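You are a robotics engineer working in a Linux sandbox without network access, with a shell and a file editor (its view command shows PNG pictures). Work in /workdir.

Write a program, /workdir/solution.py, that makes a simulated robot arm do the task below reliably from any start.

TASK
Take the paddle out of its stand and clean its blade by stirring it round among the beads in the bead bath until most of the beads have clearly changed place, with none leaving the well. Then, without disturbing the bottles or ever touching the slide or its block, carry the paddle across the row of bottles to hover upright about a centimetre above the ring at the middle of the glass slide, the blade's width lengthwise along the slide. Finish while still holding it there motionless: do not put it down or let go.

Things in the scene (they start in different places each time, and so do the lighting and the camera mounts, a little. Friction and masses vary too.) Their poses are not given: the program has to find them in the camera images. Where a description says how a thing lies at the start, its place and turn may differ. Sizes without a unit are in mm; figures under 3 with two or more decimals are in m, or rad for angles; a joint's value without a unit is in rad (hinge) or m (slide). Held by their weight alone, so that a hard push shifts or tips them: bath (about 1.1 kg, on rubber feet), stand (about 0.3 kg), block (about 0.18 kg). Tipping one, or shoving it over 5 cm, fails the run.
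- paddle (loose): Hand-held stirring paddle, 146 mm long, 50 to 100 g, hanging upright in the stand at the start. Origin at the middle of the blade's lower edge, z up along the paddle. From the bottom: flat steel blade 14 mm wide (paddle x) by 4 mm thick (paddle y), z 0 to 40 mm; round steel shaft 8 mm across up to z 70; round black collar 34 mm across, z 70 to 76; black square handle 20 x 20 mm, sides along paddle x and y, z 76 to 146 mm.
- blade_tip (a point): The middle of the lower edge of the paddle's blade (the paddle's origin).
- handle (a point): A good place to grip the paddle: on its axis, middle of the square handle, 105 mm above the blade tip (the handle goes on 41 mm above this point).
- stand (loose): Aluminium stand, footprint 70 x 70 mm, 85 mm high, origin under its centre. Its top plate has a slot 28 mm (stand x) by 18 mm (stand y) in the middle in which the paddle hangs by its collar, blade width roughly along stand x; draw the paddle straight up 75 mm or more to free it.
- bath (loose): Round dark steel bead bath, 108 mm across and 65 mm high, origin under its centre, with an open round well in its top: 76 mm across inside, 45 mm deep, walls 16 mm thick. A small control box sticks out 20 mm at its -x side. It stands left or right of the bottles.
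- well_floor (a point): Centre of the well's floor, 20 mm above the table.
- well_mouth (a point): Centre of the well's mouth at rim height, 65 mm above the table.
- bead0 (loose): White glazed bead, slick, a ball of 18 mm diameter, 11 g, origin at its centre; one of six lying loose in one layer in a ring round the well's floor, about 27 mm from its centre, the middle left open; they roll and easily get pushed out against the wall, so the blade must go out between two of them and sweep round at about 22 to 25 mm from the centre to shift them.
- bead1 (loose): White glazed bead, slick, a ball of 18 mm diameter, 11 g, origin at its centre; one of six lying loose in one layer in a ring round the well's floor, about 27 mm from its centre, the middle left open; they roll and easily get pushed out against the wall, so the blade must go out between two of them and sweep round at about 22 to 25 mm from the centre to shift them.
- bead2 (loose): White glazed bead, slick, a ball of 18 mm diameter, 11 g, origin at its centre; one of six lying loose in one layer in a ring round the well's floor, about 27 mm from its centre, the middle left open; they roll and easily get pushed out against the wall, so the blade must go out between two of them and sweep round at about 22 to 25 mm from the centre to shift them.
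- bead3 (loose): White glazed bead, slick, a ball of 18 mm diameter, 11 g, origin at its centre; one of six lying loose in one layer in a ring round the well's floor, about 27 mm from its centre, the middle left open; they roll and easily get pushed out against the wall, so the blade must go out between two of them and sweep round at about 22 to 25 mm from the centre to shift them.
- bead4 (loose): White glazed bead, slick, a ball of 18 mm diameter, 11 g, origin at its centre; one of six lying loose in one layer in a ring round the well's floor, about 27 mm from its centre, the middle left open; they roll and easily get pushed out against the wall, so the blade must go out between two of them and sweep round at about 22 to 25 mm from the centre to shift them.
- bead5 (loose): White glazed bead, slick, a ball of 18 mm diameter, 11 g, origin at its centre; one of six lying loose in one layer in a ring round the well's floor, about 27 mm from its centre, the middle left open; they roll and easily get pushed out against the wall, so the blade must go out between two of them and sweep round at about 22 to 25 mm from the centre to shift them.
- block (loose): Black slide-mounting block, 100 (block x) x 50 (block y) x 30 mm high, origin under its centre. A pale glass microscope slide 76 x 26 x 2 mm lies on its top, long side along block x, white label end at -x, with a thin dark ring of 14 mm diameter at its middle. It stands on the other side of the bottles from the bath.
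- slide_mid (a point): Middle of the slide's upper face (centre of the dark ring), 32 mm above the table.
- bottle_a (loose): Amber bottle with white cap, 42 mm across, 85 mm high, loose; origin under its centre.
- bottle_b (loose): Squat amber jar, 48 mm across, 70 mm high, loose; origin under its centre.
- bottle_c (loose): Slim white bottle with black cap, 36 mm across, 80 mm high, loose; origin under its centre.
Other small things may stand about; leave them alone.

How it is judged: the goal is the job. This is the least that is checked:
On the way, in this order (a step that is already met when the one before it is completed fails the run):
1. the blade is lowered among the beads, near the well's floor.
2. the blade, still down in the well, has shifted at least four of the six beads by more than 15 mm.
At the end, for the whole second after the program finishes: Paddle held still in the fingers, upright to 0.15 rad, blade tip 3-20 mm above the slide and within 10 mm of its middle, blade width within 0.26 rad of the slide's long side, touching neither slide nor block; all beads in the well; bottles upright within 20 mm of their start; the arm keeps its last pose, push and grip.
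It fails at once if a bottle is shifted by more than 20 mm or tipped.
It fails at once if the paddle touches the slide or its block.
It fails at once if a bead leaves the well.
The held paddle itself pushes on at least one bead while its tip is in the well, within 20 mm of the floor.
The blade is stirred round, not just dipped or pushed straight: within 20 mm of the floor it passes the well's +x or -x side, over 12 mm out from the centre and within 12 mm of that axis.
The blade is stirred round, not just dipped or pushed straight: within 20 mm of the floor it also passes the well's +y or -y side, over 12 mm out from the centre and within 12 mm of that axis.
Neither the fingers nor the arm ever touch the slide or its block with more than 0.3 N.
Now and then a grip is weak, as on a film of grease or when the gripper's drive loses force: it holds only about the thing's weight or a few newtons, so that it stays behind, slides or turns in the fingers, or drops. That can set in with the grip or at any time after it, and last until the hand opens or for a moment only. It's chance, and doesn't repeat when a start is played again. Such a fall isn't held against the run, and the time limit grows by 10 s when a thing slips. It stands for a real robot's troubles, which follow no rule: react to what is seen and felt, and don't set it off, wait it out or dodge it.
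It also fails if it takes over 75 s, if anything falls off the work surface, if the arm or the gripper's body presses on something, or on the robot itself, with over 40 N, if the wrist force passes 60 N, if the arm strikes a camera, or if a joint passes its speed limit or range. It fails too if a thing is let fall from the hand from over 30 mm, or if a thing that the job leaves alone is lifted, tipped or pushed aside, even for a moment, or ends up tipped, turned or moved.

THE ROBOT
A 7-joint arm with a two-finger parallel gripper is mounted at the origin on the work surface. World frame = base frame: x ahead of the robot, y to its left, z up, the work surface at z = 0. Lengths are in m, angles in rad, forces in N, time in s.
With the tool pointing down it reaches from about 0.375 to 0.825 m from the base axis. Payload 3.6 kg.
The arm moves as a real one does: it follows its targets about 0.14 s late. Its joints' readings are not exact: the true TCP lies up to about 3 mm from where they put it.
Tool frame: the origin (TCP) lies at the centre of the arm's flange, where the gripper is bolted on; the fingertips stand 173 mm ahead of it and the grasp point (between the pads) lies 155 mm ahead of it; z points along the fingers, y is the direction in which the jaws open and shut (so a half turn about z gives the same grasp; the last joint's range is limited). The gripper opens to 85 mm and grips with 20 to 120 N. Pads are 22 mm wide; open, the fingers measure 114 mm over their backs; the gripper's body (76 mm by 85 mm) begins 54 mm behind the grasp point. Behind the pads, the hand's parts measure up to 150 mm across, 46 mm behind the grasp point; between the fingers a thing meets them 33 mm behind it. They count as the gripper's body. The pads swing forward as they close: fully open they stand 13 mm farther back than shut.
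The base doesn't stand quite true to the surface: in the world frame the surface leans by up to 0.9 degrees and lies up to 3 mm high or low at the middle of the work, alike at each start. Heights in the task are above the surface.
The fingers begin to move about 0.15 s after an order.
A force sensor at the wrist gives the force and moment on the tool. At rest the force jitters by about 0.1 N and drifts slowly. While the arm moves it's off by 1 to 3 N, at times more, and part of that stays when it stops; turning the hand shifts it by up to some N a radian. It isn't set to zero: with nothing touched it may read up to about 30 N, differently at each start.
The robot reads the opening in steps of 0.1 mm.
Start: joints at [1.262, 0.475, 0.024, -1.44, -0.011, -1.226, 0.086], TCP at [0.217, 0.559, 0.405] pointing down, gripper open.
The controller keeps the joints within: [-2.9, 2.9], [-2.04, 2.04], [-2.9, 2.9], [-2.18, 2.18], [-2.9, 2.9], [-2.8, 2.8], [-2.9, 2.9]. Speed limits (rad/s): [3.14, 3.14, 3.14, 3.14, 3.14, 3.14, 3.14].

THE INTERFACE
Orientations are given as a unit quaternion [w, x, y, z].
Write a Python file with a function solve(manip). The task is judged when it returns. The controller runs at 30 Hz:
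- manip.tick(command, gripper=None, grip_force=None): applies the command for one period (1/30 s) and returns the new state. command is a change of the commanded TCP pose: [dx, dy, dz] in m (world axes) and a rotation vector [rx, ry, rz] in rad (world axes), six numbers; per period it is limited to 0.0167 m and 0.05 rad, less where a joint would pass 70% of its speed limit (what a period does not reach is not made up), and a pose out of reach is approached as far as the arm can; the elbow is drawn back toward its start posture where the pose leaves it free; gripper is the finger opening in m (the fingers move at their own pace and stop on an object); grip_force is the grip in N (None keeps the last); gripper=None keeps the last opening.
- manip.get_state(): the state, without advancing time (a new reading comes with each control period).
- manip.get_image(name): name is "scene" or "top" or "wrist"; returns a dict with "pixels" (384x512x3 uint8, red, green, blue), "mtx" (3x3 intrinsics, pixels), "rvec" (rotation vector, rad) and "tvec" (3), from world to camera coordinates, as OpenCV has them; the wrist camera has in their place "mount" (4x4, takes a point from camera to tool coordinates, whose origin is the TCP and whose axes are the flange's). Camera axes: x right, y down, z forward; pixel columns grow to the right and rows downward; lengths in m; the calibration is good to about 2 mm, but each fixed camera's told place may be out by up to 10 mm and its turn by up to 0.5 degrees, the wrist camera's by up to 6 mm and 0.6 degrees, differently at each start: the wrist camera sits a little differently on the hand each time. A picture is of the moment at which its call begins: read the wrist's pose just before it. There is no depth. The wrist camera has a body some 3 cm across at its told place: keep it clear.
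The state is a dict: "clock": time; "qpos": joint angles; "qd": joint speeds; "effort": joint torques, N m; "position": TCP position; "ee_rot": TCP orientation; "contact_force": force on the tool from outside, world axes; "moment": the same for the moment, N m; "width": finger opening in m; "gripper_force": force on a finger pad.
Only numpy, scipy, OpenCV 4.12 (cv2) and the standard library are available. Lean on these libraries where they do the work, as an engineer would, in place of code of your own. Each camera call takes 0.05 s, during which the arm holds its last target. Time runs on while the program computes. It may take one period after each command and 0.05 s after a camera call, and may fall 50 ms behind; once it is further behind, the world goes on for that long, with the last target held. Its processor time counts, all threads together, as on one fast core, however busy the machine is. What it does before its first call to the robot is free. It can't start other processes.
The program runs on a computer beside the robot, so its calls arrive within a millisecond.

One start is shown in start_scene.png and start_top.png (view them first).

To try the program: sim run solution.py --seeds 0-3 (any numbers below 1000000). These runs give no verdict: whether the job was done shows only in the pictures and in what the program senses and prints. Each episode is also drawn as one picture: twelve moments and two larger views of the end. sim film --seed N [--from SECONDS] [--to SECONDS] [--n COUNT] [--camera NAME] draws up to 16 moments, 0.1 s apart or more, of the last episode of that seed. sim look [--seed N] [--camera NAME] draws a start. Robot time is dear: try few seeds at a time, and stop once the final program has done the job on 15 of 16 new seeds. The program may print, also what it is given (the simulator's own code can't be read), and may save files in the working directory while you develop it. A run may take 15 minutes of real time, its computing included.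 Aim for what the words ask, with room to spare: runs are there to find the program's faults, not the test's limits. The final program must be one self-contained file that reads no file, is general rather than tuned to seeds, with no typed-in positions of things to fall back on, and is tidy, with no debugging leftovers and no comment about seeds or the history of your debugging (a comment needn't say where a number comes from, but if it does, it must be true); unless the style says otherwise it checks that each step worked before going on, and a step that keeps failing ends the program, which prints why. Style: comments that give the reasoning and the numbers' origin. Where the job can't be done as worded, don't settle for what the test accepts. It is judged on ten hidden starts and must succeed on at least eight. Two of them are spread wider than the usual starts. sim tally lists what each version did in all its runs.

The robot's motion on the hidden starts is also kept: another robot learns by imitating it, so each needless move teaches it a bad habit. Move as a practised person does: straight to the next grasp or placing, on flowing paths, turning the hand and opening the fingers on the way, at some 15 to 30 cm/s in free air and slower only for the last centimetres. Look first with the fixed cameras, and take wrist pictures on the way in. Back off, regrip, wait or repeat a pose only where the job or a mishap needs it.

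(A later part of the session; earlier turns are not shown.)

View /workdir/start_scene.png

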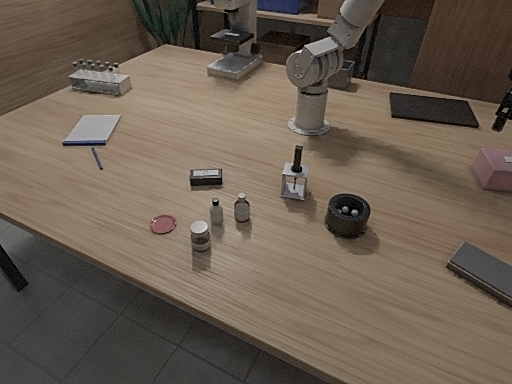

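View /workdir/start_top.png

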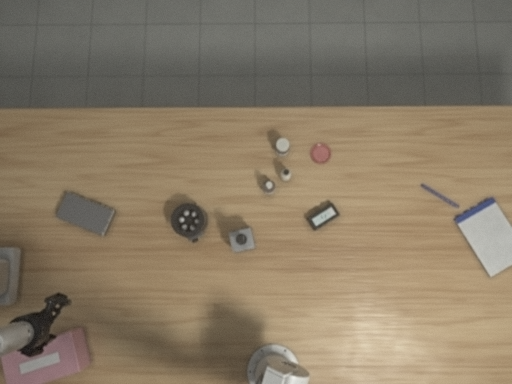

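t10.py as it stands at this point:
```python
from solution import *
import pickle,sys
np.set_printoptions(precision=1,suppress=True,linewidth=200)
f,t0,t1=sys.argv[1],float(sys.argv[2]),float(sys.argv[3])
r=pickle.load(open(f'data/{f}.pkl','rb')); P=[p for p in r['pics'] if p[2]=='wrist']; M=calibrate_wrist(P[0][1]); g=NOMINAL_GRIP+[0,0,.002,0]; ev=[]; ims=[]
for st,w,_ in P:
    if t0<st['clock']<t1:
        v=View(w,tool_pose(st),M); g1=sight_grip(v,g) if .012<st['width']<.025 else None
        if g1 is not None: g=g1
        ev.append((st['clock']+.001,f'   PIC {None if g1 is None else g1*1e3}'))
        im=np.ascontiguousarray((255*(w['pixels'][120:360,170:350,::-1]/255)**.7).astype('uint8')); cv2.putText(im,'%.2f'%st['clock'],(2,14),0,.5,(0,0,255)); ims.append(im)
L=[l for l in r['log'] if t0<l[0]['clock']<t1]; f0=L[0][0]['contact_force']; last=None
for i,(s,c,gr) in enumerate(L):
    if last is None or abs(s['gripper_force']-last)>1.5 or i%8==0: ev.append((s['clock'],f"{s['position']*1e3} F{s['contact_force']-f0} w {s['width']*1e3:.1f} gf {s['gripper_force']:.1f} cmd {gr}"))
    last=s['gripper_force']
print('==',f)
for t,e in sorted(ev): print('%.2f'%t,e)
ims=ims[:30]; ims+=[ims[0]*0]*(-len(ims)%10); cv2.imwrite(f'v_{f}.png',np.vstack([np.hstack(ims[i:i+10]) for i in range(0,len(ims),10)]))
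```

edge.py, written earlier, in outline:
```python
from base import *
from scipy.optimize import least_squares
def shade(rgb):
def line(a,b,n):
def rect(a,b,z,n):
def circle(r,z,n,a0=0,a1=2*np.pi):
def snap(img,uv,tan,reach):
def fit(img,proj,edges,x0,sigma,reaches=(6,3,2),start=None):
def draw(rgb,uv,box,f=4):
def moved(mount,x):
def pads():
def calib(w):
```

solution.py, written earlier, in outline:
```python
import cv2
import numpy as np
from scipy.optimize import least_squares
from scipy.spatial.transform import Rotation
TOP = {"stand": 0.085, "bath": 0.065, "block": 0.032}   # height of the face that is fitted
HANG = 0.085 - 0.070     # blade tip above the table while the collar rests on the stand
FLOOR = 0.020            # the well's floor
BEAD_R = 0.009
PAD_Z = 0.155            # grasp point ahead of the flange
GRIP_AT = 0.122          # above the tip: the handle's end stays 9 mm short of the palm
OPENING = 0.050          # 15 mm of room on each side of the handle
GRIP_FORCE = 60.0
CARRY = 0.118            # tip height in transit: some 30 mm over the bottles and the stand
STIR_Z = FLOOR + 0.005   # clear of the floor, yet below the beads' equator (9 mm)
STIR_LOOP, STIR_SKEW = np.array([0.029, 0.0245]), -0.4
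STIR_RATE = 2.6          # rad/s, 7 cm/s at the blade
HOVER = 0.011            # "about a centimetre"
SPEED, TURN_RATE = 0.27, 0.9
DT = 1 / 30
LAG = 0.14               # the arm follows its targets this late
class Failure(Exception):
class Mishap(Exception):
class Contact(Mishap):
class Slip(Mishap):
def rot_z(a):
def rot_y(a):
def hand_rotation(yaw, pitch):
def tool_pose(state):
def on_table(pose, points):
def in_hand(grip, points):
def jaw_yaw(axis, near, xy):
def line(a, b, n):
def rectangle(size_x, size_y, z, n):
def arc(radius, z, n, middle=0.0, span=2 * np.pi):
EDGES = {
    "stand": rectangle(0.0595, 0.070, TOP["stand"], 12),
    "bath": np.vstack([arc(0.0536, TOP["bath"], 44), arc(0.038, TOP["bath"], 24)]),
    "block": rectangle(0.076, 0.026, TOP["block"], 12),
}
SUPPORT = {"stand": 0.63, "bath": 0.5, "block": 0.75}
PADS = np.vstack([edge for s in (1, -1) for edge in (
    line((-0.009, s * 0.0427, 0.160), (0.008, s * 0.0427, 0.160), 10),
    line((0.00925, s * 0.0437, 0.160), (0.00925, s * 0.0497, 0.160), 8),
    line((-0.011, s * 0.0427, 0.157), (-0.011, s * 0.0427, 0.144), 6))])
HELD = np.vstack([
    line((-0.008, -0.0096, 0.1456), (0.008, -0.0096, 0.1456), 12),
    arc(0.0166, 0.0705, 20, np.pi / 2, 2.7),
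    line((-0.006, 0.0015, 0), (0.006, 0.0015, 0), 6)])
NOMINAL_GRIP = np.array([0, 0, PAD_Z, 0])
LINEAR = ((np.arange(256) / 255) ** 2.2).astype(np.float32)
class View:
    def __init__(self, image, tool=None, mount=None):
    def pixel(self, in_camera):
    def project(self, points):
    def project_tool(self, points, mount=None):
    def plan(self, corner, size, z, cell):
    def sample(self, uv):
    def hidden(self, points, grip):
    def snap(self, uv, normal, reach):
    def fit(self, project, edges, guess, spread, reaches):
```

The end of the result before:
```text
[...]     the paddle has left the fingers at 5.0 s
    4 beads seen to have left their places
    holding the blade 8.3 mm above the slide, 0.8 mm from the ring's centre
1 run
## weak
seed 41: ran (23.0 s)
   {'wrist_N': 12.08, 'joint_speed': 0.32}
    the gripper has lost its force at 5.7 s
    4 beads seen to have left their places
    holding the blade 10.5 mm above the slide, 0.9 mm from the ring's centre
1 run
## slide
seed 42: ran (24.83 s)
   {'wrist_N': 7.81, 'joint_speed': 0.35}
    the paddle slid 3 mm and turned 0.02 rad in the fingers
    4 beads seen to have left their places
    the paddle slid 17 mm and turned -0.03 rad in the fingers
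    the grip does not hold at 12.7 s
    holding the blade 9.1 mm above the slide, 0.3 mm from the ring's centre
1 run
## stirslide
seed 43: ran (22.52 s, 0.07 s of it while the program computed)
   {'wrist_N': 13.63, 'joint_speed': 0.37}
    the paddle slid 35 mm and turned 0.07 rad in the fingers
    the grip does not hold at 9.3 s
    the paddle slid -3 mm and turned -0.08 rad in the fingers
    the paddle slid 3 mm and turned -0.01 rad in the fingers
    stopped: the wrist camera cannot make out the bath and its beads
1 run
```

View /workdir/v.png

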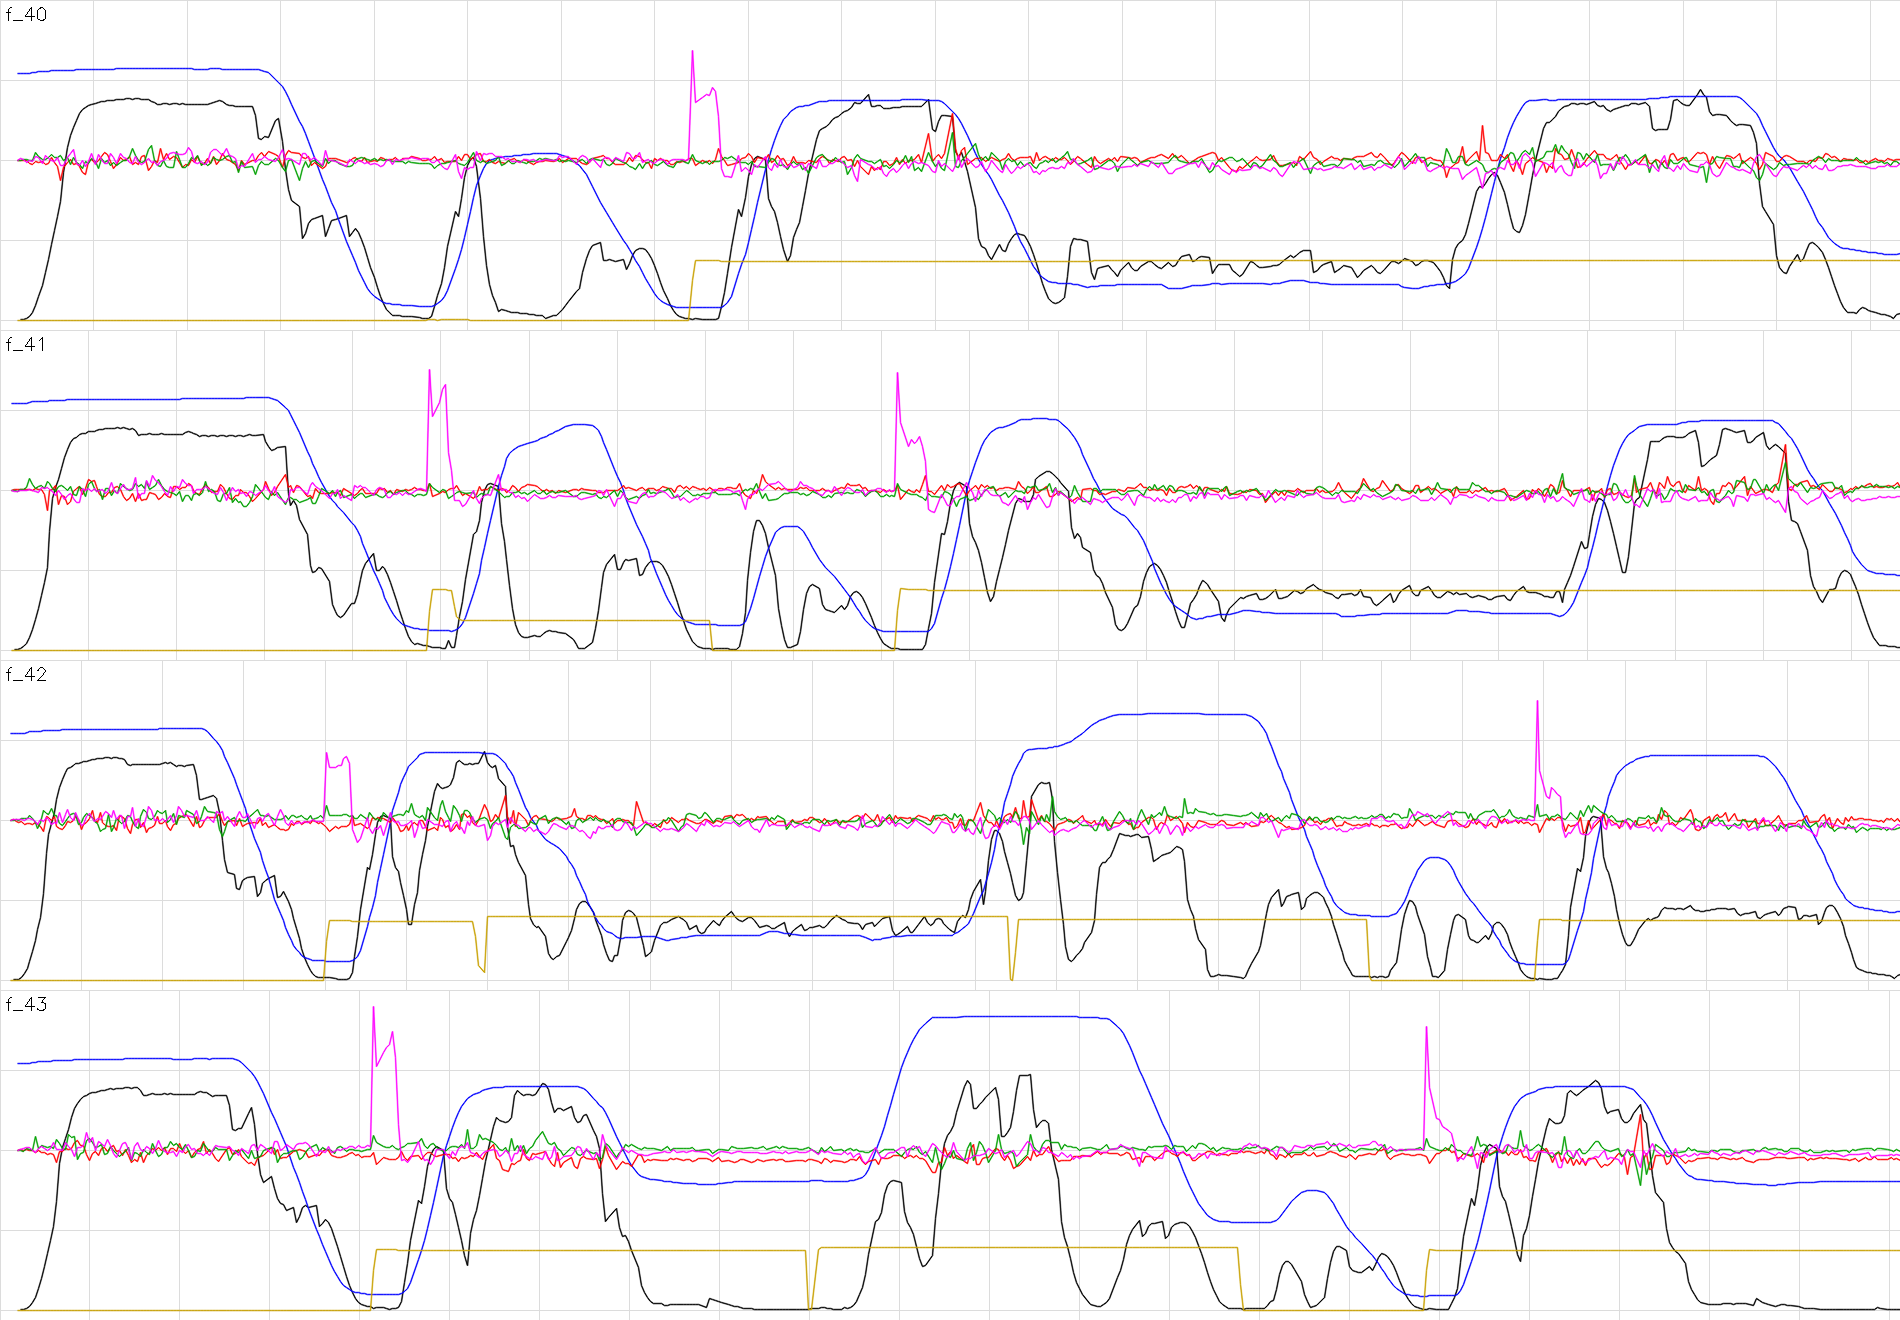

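```bash
cd /workdir; python3 t10.py f_41 4.8 8.4 | head -40; cat > t17.py <<'E'
from solution import *
import pickle,sys
from edge import draw
np.set_printoptions(precision=1,suppress=True,linewidth=200)
rows=[]
for f in sys.argv[1:]:
    r=pickle.load(open(f'data/{f}.pkl','rb')); tv=View(r['pics'][0][1]); poses=survey(tv); P=[p for p in r['pics'] if p[2]=='wrist']; M=calibrate_wrist(P[0][1]); row=[]
    s=[fit_stand(View(w,tool_pose(st),M),poses['stand'],.028,.15) for st,w,_ in P[2:5]][-1][0]; b=poses['bath']+np.r_[(s-poses['stand'])[:3],0]; g=NOMINAL_GRIP+[-.001,0,.001,0]
    for st,w,_ in P:
        if np.linalg.norm(st['position'][:2]-b[:2])<.12 and st['width']<.03 and len(row)<6:
            v=View(w,tool_pose(st),M); p,q=fit_thing(v,'bath',b,.028,g); pts=on_table(p,EDGES['bath'][:,:3]); k=~v.hidden(pts,g)
            print(f,round(st['clock'],2),(st['position']-b[:3])*1e3,(p-b)*1e3,round(q,2),k.mean().round(2),len(find_beads(v,p,g)[0]))
            row.append(draw(v.rgb,v.project(pts[k]),(156,80,356,280),1.6))
    rows.append(np.hstack(row))
cv2.imwrite('v.png',np.vstack(rows))
E
python3 t17.py f_43 f_42 f_41 e_36
```

View /workdir/v.png

```text
== f_41
4.83 [ 533.4 -134.4  290.1] F[0. 0. 0.] w 24.2 gf 0.0 cmd 0.0
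4.87 [ 533.4 -134.4  289.9] F[ 0.9  1.3 15.3] w 19.4 gf 38.9 cmd 0.0
4.90 [ 533.5 -134.5  290. ] F[-0.7  0.8  9.5] w 19.3 gf 60.5 cmd 0.0
4.90    PIC None
5.15 [ 533.9 -134.3  289.6] F[ 0.3 -0.1 -1.1] w 19.6 gf 43.8 cmd 0.0
5.18 [ 533.7 -134.2  290.1] F[ 0.7  0.1 -1.1] w 19.6 gf 33.4 cmd 0.0
5.22 [ 533.1 -134.2  291.4] F[-0.   0.3 -1.1] w 19.7 gf 30.5 cmd 0.0
5.28    PIC None
5.47 [ 532.7 -134.7  324.5] F[ 0.1  0.1 -0.8] w 19.7 gf 29.4 cmd 0.0
5.57    PIC [ -0.    0.1 154.4 -21. ]
5.78 [ 533.1 -134.4  378.2] F[ 0.1 -0.3 -0. ] w 19.7 gf 29.4 cmd 0.0
5.98    PIC [ -0.    0.2 154.4 -21.5]
6.10 [ 534.5 -132.9  384.9] F[ 0.6  0.1 -0.6] w 19.7 gf 29.4 cmd 0.0
6.33    PIC [ -0.    0.1 154.3 -27.5]
6.42 [ 534.6 -134.1  391.6] F[-0.2  0.4 -0.5] w 19.7 gf 29.4 cmd 0.0
6.42    PIC [ -0.    0.1 154.3 -28.6]
6.63    PIC [ -0.    0.1 154.3 -28.6]
6.78 [ 535.2 -134.3  389.6] F[-0.2 -0.4  0.2] w 19.7 gf 29.4 cmd 0.0
6.88    PIC [ -0.    0.1 154.3 -28. ]
7.10 [ 534.9 -133.9  356.1] F[ 0.3 -0.4 -0.6] w 19.7 gf 29.4 cmd 0.0
7.13    PIC None
7.42 [ 534.9 -134.   322.1] F[ 0.3  0.2 -0.6] w 19.7 gf 29.4 cmd 0.0
7.68 [ 534.7 -133.9  297.8] F[ 0.5 -0.2 -0.3] w 19.7 gf 29.4 cmd 0.0
7.95 [ 534.7 -133.8  292.8] F[ 0.2 -0.2 -0.6] w 19.7 gf 29.4 cmd 0.05
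8.08 [ 534.8 -133.7  292.5] F[0.1 0.2 0.2] w 21.1 gf 0.0 cmd 0.05
8.22 [ 534.8 -133.8  292.4] F[ 0.2 -0.1  0.4] w 40.4 gf 0.0 cmd 0.05
f_43 6.52 [ -4.8  62.7 393.8] [0. 0. 0. 0.] 0.0 0.32 3
f_43 6.77 [-20.2  24.4 379.9] [0. 0. 0. 0.] 0.0 0.6 5
f_43 7.02 [-26.4  18.6 356.5] [0. 0. 0. 0.] 0.0 0.54 4
f_43 7.27 [-26.2  19.5 349.2] [0. 0. 0. 0.] 0.0 0.51 4
f_43 7.52 [-25.9  20.6 347.9] [0. 0. 0. 0.] 0.0 0.5 4
f_43 7.77 [-25.2  21.9 347. ] [0. 0. 0. 0.] 0.0 0.49 3
f_42 6.13 [-19.9  50.7 395. ] [0. 0. 0. 0.] 0.0 0.44 4
f_42 6.38 [ -5.2   9.3 378.7] [-0.1  0.9 -0.9 -0. ] 0.66 0.75 5
f_42 6.63 [  1.    1.2 358.2] [-0.3  0.8 -1.1  0.1] 0.63 0.75 5
f_42 6.88 [ -0.2   0.9 348.9] [-0.2  1.1 -0.8  0. ] 0.7 0.74 5
f_42 7.83 [ 18.2  -4.3 304.7] [-0.5  0.6 -1.4 -0. ] 0.83 0.63 5
f_42 8.05 [ 24.4  -1.  304.8] [0. 0. 0. 0.] 0.0 0.56 4
f_41 11.78 [ 32.   95.8 398. ] [0. 0. 0. 0.] 0.0 0.15 0
f_41 12.03 [ 13.8  44.2 396.2] [0. 0. 0. 0.] 0.0 0.54 3
f_41 12.28 [  3.1  10.2 380.1] [-0.2 -1.6 -1.7 -0. ] 0.67 0.71 5
f_41 12.53 [  1.    1.3 357.5] [ 0.  -1.  -1.5  0. ] 0.76 0.72 5
f_41 12.78 [  1.1   1.  348.4] [-0.2 -1.3 -1.9  0. ] 0.73 0.72 5
f_41 13.73 [-19.6   5.3 299.3] [-0.2 -0.7 -2.4  0. ] 0.64 0.65 5
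e_36 6.47 [ 11.9  63.  395.8] [0. 0. 0. 0.] 0.0 0.34 1
e_36 6.72 [ -1.3  13.4 380. ] [ 0.4  0.5 -1.7  0. ] 0.74 0.72 5
e_36 6.97 [  0.2   2.3 358.5] [-0.1  0.1 -1.9  0. ] 0.68 0.74 5
e_36 7.22 [  1.6   2.4 349. ] [-0.2  0.1 -1.5  0.1] 0.66 0.71 5
e_36 8.18 [-17.4   9.4 299.8] [ 0.  -0.2 -2.9  0.6] 0.68 0.6 5
e_36 8.39 [-24.3   7.6 300.8] [-0.2 -0.6 -3.  -0. ] 0.56 0.65 5
```

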